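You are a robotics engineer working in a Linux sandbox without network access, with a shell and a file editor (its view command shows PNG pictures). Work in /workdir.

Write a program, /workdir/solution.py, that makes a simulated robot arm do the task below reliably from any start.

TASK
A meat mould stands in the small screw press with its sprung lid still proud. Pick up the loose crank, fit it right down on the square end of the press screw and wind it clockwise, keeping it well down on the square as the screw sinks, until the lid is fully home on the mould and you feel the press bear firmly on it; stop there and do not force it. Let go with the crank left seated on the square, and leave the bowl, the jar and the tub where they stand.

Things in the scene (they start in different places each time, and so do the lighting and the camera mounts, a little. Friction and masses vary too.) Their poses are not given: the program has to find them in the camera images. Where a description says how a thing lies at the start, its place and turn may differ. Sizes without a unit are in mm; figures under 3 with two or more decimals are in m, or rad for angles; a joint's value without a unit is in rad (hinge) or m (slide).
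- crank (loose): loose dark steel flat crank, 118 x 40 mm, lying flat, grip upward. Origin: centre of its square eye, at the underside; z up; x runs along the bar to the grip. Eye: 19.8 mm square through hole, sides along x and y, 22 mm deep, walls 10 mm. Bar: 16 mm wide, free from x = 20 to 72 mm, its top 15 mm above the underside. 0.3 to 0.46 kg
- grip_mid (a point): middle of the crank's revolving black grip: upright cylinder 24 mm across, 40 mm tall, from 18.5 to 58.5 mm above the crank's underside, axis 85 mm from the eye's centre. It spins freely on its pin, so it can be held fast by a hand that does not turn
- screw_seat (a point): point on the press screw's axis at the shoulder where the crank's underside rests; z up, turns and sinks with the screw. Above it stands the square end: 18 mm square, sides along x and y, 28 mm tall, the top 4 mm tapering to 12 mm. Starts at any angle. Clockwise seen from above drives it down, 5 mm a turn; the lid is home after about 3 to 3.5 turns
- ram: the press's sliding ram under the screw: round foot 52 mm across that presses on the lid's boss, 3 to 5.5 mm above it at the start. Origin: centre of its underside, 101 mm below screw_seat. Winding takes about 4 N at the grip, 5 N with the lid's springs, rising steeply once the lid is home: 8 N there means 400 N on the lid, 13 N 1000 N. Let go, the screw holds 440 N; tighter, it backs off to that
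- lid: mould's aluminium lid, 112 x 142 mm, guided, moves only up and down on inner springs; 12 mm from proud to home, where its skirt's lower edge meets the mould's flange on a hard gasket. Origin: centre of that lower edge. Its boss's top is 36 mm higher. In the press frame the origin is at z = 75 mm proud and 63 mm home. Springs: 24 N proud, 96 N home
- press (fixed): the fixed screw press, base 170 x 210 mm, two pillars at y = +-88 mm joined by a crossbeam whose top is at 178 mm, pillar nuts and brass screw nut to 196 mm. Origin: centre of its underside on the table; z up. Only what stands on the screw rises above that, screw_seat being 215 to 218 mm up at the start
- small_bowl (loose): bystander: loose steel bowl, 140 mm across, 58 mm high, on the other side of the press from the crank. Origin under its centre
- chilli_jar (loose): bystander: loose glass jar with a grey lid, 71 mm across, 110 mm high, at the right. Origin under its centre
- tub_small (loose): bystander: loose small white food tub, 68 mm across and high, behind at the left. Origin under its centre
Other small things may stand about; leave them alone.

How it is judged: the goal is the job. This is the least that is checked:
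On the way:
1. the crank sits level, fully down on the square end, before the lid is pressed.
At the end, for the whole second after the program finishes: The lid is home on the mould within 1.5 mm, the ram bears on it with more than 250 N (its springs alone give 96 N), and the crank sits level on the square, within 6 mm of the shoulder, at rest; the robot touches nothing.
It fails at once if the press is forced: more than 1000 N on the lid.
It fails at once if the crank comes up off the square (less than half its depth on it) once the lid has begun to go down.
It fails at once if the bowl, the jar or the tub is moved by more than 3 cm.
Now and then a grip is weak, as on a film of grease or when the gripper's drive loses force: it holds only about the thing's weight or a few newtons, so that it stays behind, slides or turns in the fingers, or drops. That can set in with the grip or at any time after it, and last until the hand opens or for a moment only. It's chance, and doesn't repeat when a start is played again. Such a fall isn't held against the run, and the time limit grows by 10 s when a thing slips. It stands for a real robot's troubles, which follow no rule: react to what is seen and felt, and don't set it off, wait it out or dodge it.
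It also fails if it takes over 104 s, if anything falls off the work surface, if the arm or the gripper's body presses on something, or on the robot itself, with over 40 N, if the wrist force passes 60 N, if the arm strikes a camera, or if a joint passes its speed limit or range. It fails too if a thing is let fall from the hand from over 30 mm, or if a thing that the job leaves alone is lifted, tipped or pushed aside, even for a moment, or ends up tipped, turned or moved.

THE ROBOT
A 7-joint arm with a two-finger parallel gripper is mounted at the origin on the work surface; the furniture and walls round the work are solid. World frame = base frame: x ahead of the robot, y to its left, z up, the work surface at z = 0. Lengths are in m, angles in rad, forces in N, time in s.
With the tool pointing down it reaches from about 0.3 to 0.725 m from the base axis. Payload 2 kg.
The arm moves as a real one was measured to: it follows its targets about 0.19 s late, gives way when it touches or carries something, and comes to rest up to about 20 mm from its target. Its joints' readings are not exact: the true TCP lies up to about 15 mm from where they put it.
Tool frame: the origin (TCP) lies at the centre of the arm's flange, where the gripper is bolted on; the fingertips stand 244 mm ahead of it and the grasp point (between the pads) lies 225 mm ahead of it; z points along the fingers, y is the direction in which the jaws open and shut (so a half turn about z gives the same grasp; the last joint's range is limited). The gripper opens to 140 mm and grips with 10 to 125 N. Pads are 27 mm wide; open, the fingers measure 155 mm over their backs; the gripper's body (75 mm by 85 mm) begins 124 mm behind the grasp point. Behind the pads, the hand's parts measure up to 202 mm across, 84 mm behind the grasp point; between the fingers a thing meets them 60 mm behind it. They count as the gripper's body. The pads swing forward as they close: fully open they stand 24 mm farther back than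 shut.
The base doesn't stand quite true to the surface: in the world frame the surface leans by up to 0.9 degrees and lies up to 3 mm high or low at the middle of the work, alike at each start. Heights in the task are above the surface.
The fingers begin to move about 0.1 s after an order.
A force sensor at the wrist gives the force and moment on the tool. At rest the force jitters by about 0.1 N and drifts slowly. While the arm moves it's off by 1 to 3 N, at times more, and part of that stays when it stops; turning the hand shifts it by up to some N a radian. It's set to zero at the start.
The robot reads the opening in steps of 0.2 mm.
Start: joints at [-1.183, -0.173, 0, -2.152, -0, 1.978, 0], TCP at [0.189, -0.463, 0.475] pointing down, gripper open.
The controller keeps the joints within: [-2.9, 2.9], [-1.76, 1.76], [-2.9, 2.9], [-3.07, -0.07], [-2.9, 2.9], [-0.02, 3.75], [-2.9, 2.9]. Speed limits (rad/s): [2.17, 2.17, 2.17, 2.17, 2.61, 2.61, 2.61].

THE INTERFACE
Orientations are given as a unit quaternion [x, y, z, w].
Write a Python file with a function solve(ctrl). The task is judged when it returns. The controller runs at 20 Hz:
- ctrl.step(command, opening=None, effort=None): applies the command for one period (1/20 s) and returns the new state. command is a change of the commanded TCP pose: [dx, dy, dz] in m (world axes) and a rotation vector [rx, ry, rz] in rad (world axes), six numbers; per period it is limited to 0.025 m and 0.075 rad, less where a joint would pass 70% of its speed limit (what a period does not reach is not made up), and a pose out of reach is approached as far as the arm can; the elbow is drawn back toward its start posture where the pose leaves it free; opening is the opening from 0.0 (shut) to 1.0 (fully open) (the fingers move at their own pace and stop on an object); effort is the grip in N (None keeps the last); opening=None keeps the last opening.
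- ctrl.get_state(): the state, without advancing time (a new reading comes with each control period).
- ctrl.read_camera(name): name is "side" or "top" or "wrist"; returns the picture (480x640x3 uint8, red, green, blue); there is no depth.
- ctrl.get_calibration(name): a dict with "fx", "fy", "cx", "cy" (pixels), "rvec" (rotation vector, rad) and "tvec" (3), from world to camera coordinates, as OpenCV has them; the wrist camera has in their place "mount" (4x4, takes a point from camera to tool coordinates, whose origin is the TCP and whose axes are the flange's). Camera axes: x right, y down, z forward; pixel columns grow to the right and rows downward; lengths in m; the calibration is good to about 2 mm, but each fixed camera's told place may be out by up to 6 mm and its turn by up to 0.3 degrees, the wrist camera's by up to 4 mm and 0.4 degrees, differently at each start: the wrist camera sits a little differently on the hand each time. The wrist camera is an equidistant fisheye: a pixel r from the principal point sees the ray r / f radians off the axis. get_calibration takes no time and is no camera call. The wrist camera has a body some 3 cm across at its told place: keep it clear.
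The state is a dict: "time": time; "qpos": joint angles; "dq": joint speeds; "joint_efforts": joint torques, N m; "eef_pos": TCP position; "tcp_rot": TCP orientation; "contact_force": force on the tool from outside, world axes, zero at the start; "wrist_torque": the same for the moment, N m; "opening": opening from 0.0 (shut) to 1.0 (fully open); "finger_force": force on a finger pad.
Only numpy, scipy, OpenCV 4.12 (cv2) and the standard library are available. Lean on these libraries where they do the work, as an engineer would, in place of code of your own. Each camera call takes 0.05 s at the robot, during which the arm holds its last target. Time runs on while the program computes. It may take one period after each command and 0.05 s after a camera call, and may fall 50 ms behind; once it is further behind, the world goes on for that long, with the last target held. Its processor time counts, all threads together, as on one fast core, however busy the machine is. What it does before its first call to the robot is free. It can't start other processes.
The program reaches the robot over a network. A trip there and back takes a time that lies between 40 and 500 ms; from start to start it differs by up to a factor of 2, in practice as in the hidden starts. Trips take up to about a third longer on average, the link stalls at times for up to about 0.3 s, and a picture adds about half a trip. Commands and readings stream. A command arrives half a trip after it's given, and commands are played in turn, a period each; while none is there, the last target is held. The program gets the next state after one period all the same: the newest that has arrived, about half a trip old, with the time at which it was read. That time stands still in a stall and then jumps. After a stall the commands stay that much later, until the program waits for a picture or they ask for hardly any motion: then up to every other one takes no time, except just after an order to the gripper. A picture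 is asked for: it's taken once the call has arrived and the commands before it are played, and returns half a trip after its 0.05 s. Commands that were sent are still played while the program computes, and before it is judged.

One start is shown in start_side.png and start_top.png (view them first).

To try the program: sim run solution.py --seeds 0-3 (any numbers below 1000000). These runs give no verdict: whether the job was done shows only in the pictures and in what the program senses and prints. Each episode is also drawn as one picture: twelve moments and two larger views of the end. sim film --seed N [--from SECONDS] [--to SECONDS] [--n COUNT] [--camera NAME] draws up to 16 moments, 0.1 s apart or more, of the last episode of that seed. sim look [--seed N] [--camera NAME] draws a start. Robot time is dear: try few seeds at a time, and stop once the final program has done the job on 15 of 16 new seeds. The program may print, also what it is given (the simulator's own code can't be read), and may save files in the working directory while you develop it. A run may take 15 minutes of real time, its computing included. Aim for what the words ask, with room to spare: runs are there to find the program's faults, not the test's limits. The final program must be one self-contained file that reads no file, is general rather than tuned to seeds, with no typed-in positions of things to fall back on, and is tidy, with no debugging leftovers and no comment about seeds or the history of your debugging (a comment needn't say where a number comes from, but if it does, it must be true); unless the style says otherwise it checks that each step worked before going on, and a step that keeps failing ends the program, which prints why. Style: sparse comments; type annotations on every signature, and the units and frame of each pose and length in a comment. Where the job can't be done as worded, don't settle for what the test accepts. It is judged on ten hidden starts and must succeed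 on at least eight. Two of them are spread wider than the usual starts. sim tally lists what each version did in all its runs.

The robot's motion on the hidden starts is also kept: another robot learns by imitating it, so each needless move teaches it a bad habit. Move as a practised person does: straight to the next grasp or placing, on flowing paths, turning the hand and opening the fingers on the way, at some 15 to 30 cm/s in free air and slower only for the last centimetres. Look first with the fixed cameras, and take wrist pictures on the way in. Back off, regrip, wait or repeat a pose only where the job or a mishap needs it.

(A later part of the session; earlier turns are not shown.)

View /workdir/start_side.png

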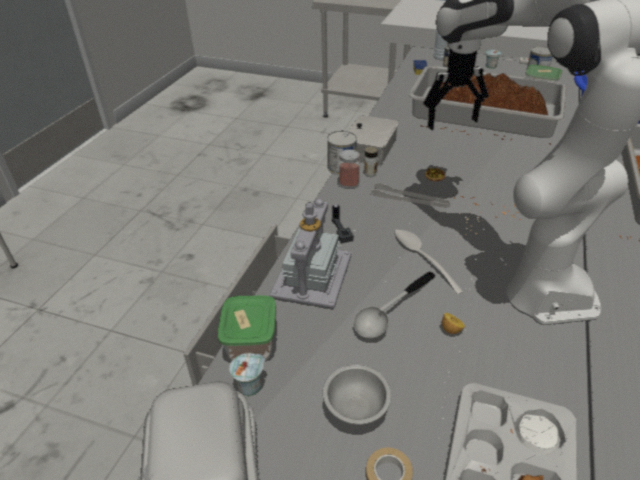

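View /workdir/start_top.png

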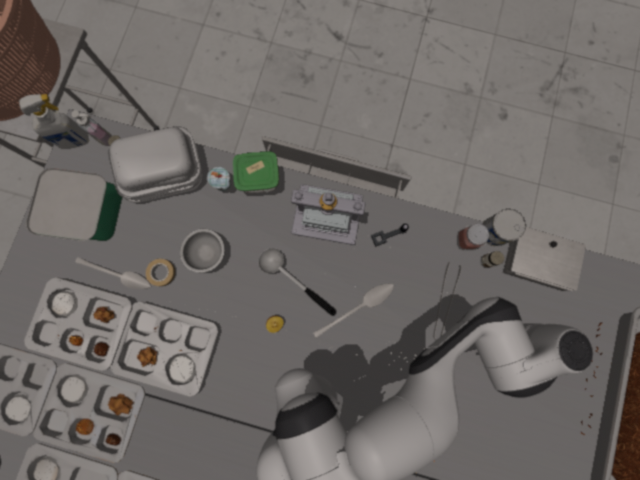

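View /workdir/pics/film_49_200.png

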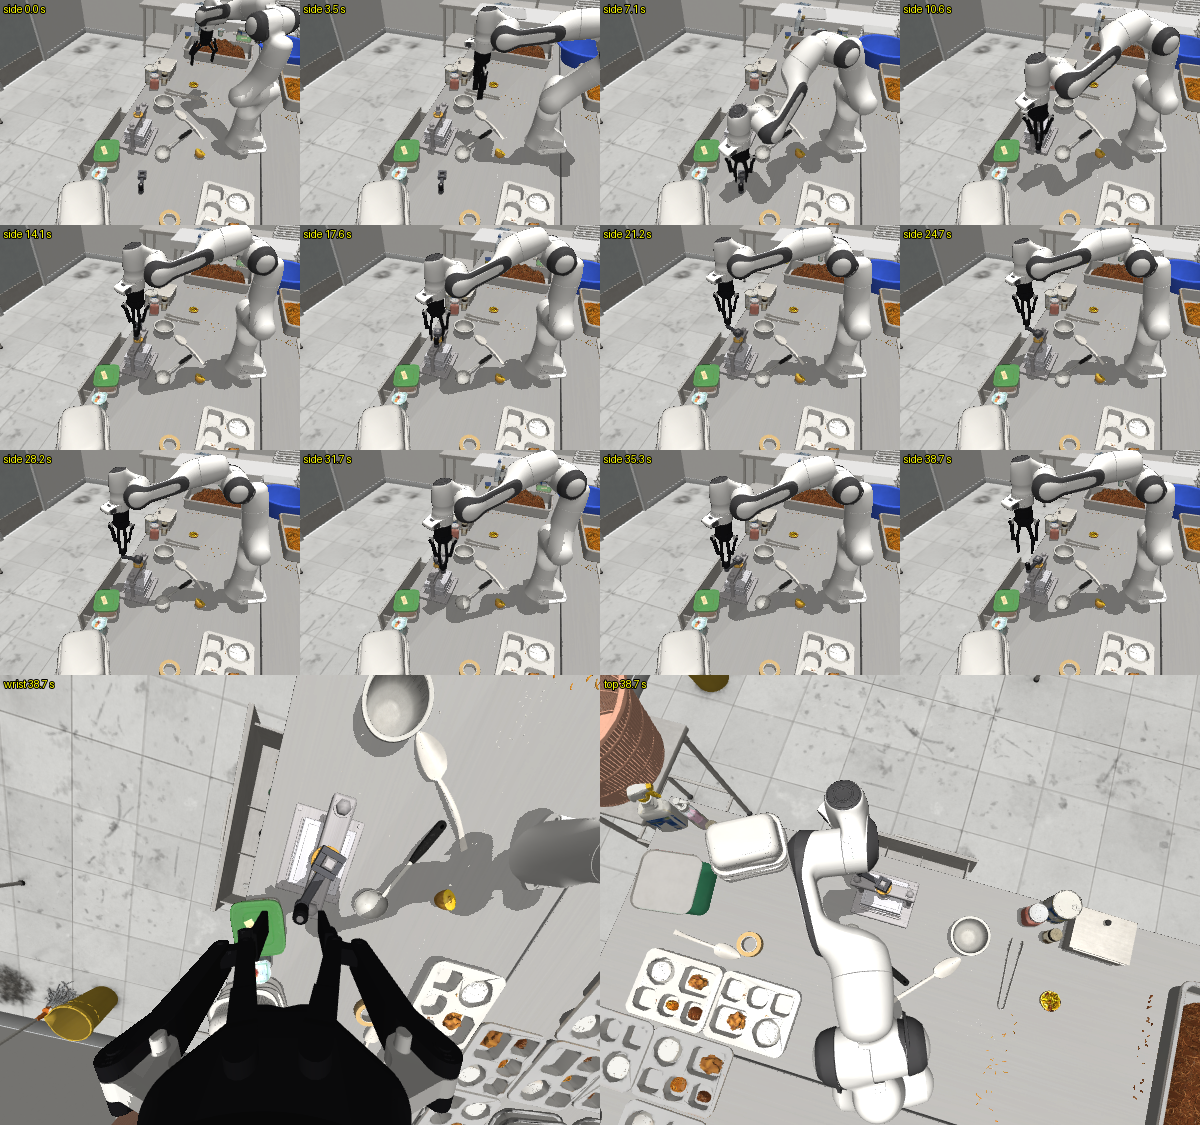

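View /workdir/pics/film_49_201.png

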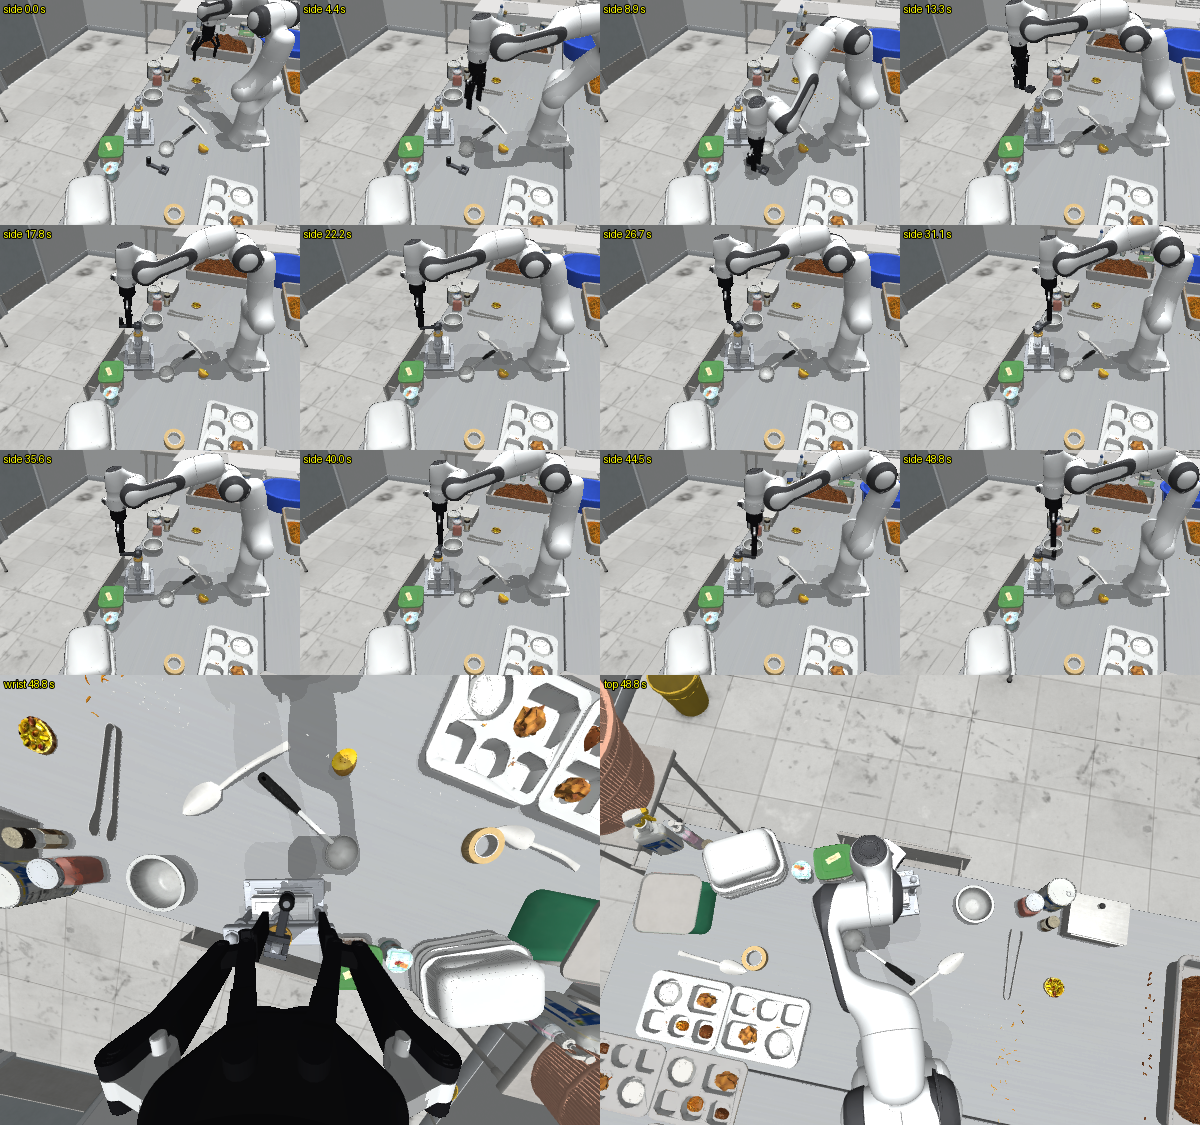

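```bash
cd /workdir && sim run solution.py --seeds 204-209
```

```text
seed 204: ran (44.63 s, 1.13 s of it while the program computed)
  peaks (forces smoothed over 0.04 s; joint_speed as a share of its limit): {'wrist_N': 15.18, 'joint_speed': 0.43}
  printed:
    The press bears firmly after 3.47 turns.
seed 205: ran (41.53 s, 1.02 s of it while the program computed)
  peaks (forces smoothed over 0.04 s; joint_speed as a share of its limit): {'wrist_N': 12.68, 'joint_speed': 0.31}
  printed:
    The press bears firmly after 3.13 turns.
seed 206: ran (46.62 s, 1.38 s of it while the program computed)
  peaks (forces smoothed over 0.04 s; joint_speed as a share of its limit): {'wrist_N': 12.13, 'joint_speed': 0.35}
  printed:
    The press bears firmly after 3.52 turns.
seed 207: ran (38.93 s, 1.06 s of it while the program computed)
  peaks (forces smoothed over 0.04 s; joint_speed as a share of its limit): {'wrist_N': 12.71, 'joint_speed': 0.28}
  printed:
    The press bears firmly after 3.30 turns.
seed 208: ran (43.76 s, 0.62 s of it while the program computed)
  peaks (forces smoothed over 0.04 s; joint_speed as a share of its limit): {'wrist_N': 11.51, 'joint_speed': 0.38}
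  printed:
    The press bears firmly after 3.44 turns.
seed 209: ran (42.73 s, 0.31 s of it while the program computed)
  peaks (forces smoothed over 0.04 s; joint_speed as a share of its limit): {'wrist_N': 12.94, 'joint_speed': 0.37}
  printed:
    The press bears firmly after 3.40 turns.
seed 204 drawn, picture: /workdir/pics/film_55_204.png
seed 205 drawn, picture: /workdir/pics/film_55_205.png
seed 206 drawn, picture: /workdir/pics/film_55_206.png
seed 207 drawn, picture: /workdir/pics/film_55_207.png
seed 208 drawn, picture: /workdir/pics/film_55_208.png
seed 209 drawn, picture: /workdir/pics/film_55_209.png
6 run
```

```bash
cd /workdir && sim run solution.py --seeds 210-215; sim tally | tail -3
```

```text
seed 210: ran (38.41 s, 2.0 s of it while the program computed)
  peaks (forces smoothed over 0.04 s; joint_speed as a share of its limit): {'wrist_N': 13.29, 'joint_speed': 0.54}
  printed:
    The press bears firmly after 3.13 turns.
seed 211: ran (55.96 s, 1.74 s of it while the program computed)
  peaks (forces smoothed over 0.04 s; joint_speed as a share of its limit): {'wrist_N': 13.65, 'joint_speed': 0.48}
  printed:
    Trying again: the crank slipped out of the fingers
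    The press bears firmly after 3.23 turns.
seed 212: ran (39.42 s, 1.24 s of it while the program computed)
  peaks (forces smoothed over 0.04 s; joint_speed as a share of its limit): {'wrist_N': 11.66, 'joint_speed': 0.28}
  printed:
    The press bears firmly after 3.28 turns.
seed 213: ran (43.88 s, 1.97 s of it while the program computed)
  peaks (forces smoothed over 0.04 s; joint_speed as a share of its limit): {'wrist_N': 12.87, 'joint_speed': 0.55}
  printed:
    The press bears firmly after 3.37 turns.
seed 214: ran (37.44 s, 0.45 s of it while the program computed)
  peaks (forces smoothed over 0.04 s; joint_speed as a share of its limit): {'wrist_N': 12.08, 'joint_speed': 0.26}
  printed:
    The press bears firmly after 3.22 turns.
seed 215: ran (47.74 s, 0.47 s of it while the program computed)
  peaks (forces smoothed over 0.04 s; joint_speed as a share of its limit): {'wrist_N': 10.6, 'joint_speed': 0.36}
  printed:
    Trying again: the crank slipped out of the fingers
    The press bears firmly after 3.24 turns.
seed 210 drawn, picture: /workdir/pics/film_61_210.png
seed 211 drawn, picture: /workdir/pics/film_61_211.png
seed 212 drawn, picture: /workdir/pics/film_61_212.png
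seed 213 drawn, picture: /workdir/pics/film_61_213.png
seed 214 drawn, picture: /workdir/pics/film_61_214.png
seed 215 drawn, picture: /workdir/pics/film_61_215.png
6 run
version 12, fault.py: 2 runs, on seeds 0,106; peak wrist force 10 N, highest fall 235 mm, largest shift of a thing to be left alone 0 mm
version 13, fault.py: 2 runs, on seeds 0,106; peak wrist force 13 N, highest fall 283 mm, largest shift of a thing to be left alone 0 mm
version 14, solution.py as it stands: 16 runs, on seeds 200-215; peak wrist force 15 N, highest fall 0 mm, largest shift of a thing to be left alone 0 mm
```

```bash
cd /workdir && python3 - <<'E'
import cv2,glob,numpy as np
t=[]
for s in range(200,216):
    f=sorted(glob.glob(f'pics/film_*_{s}.png'))[-1]
    im=cv2.imread(f)[675:,:600]
    c=cv2.resize(im[130:310,200:400],None,fx=1.9,fy=1.9,interpolation=cv2.INTER_CUBIC)
    cv2.putText(c,str(s),(5,20),0,0.7,(0,0,255),2); t.append(c)
cv2.imwrite('m.png',np.vstack([np.hstack(t[i:i+4]) for i in range(0,16,4)]))
E
```

View /workdir/m.png

View /workdir/pics/film_61_211.png

View /workdir/pics/film_61_215.png

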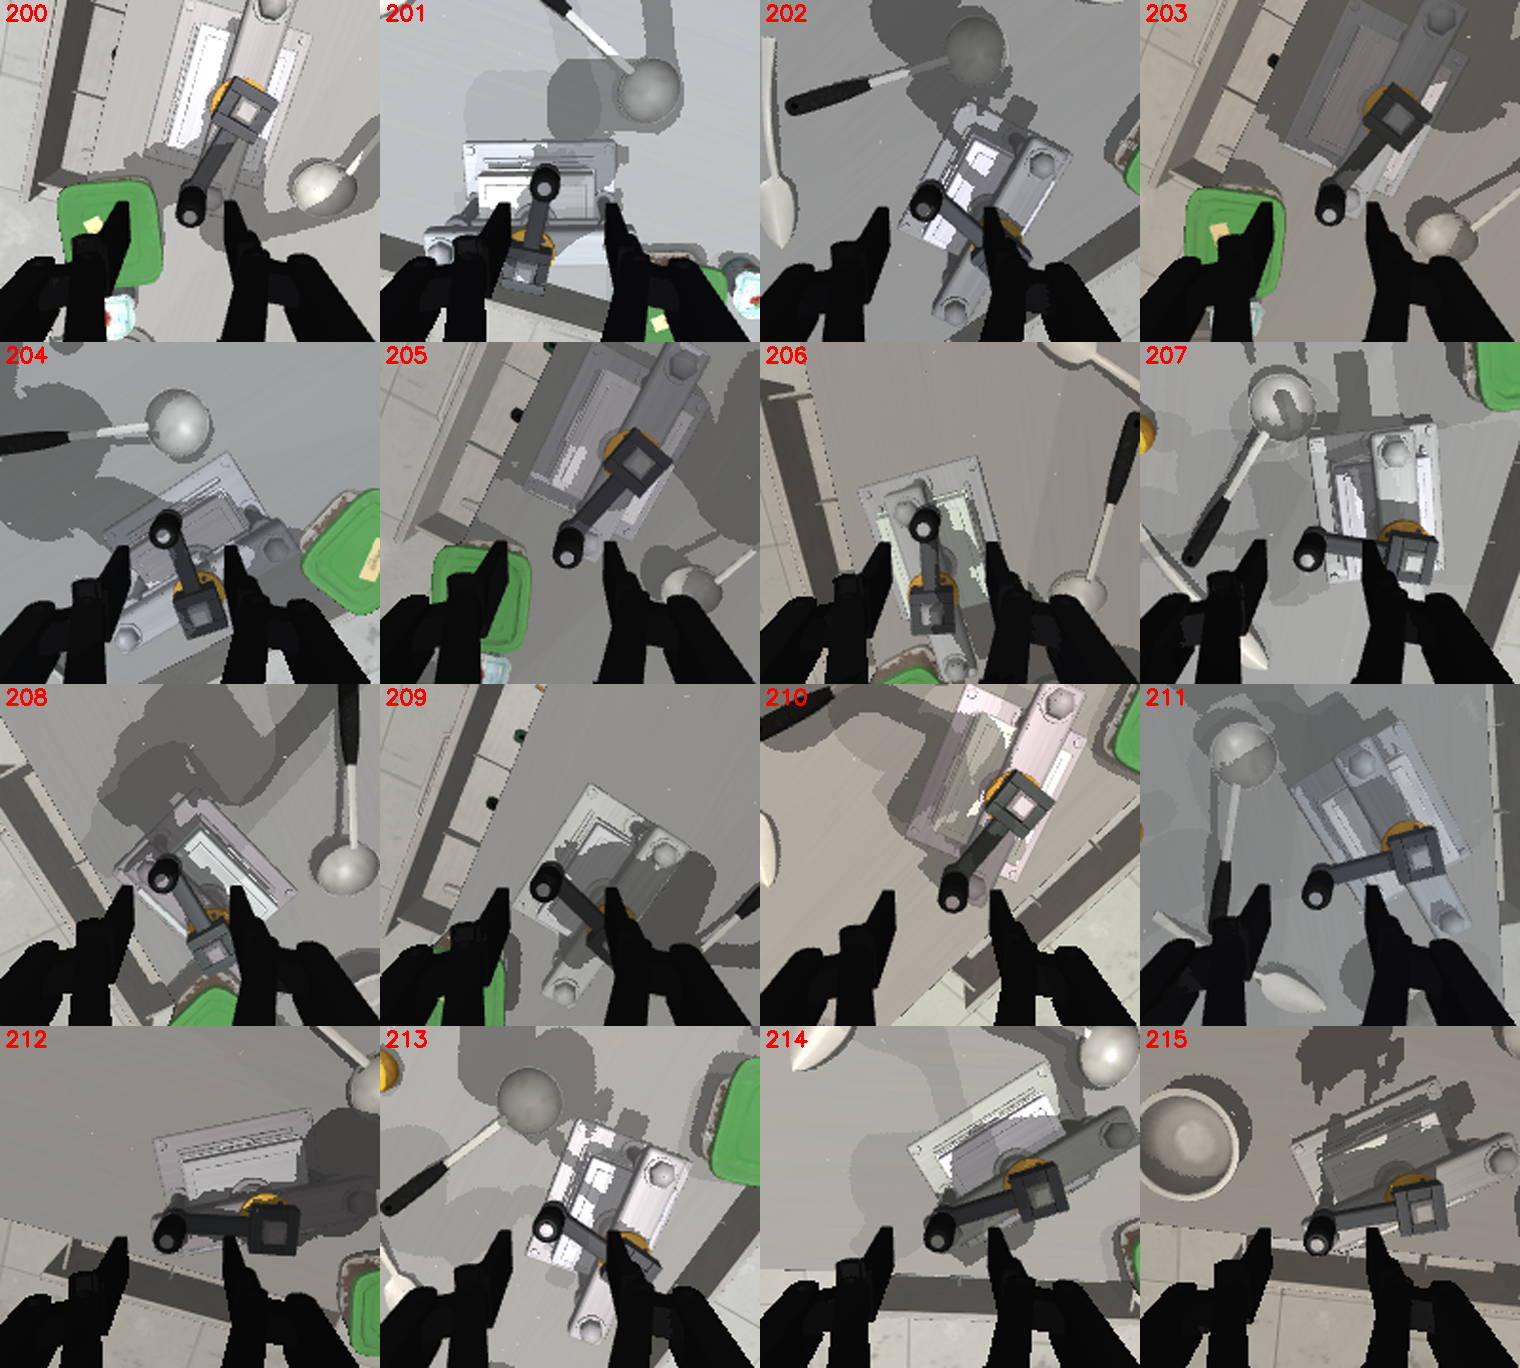

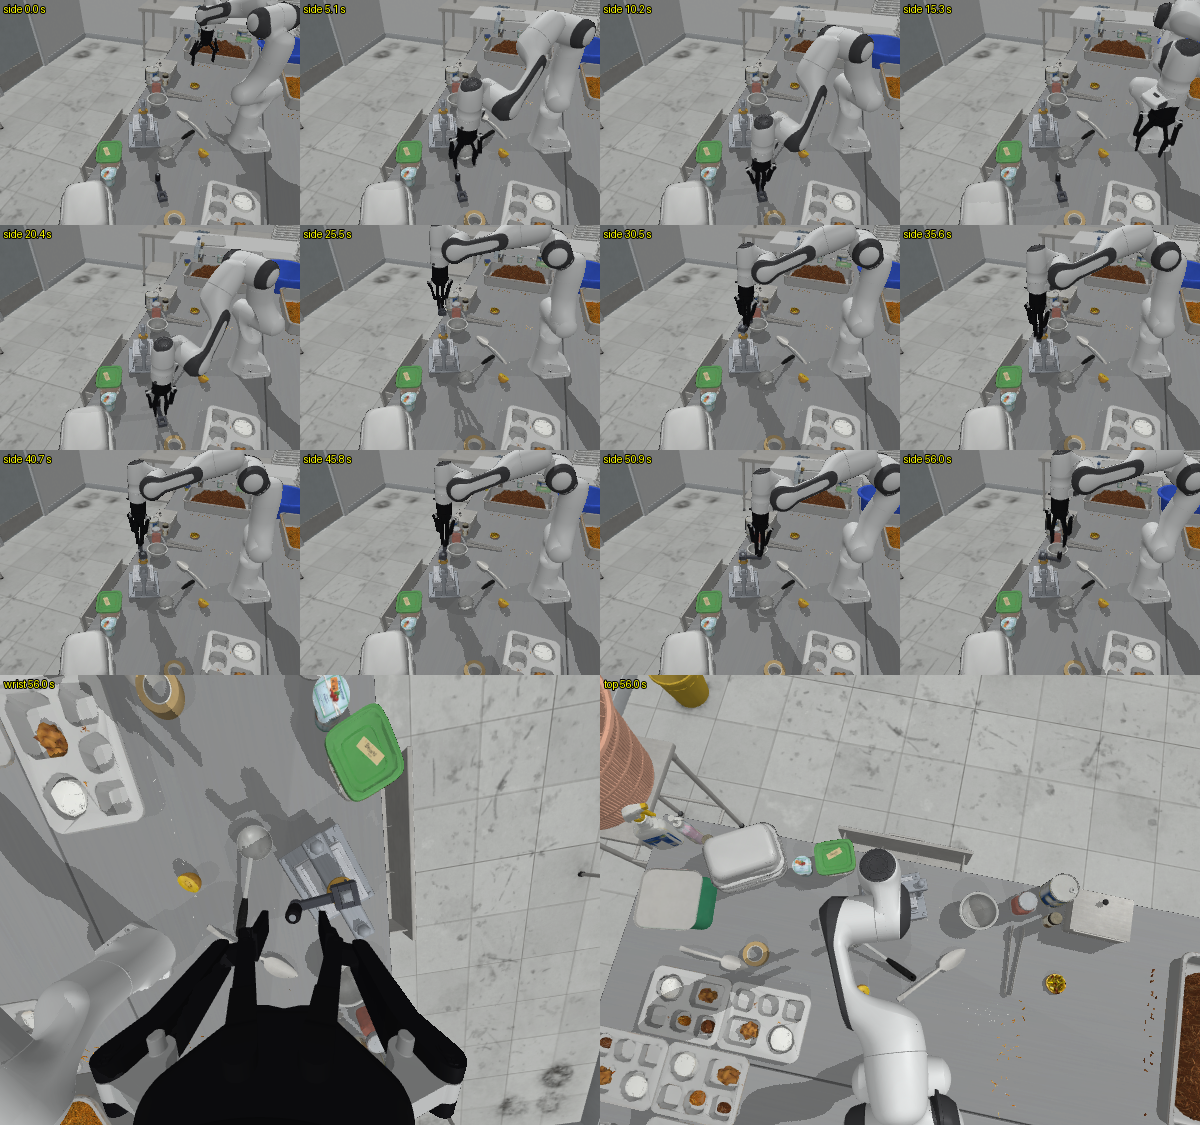

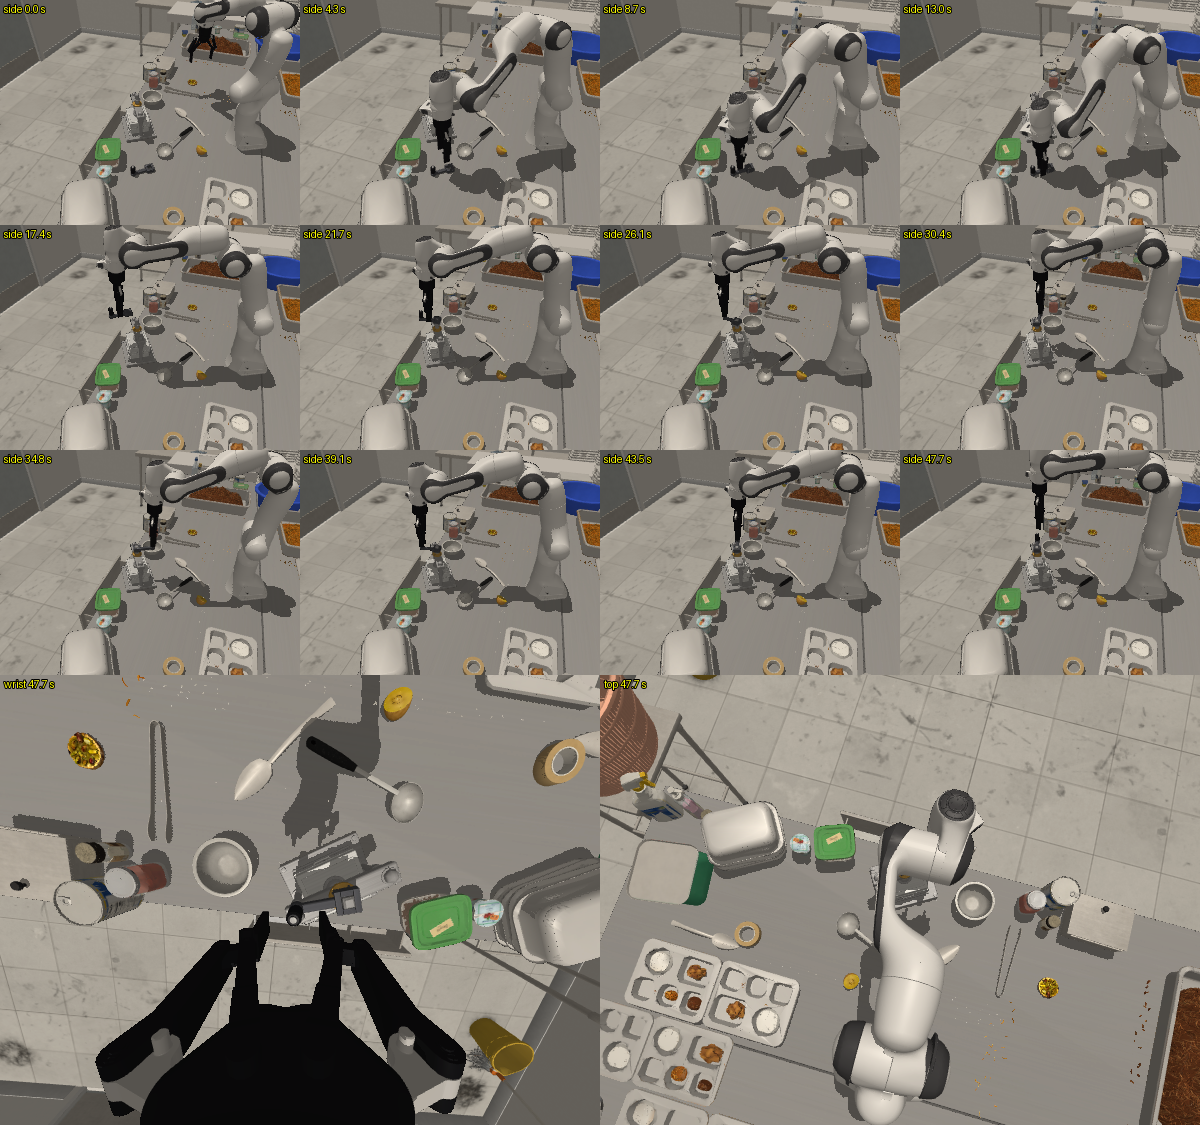

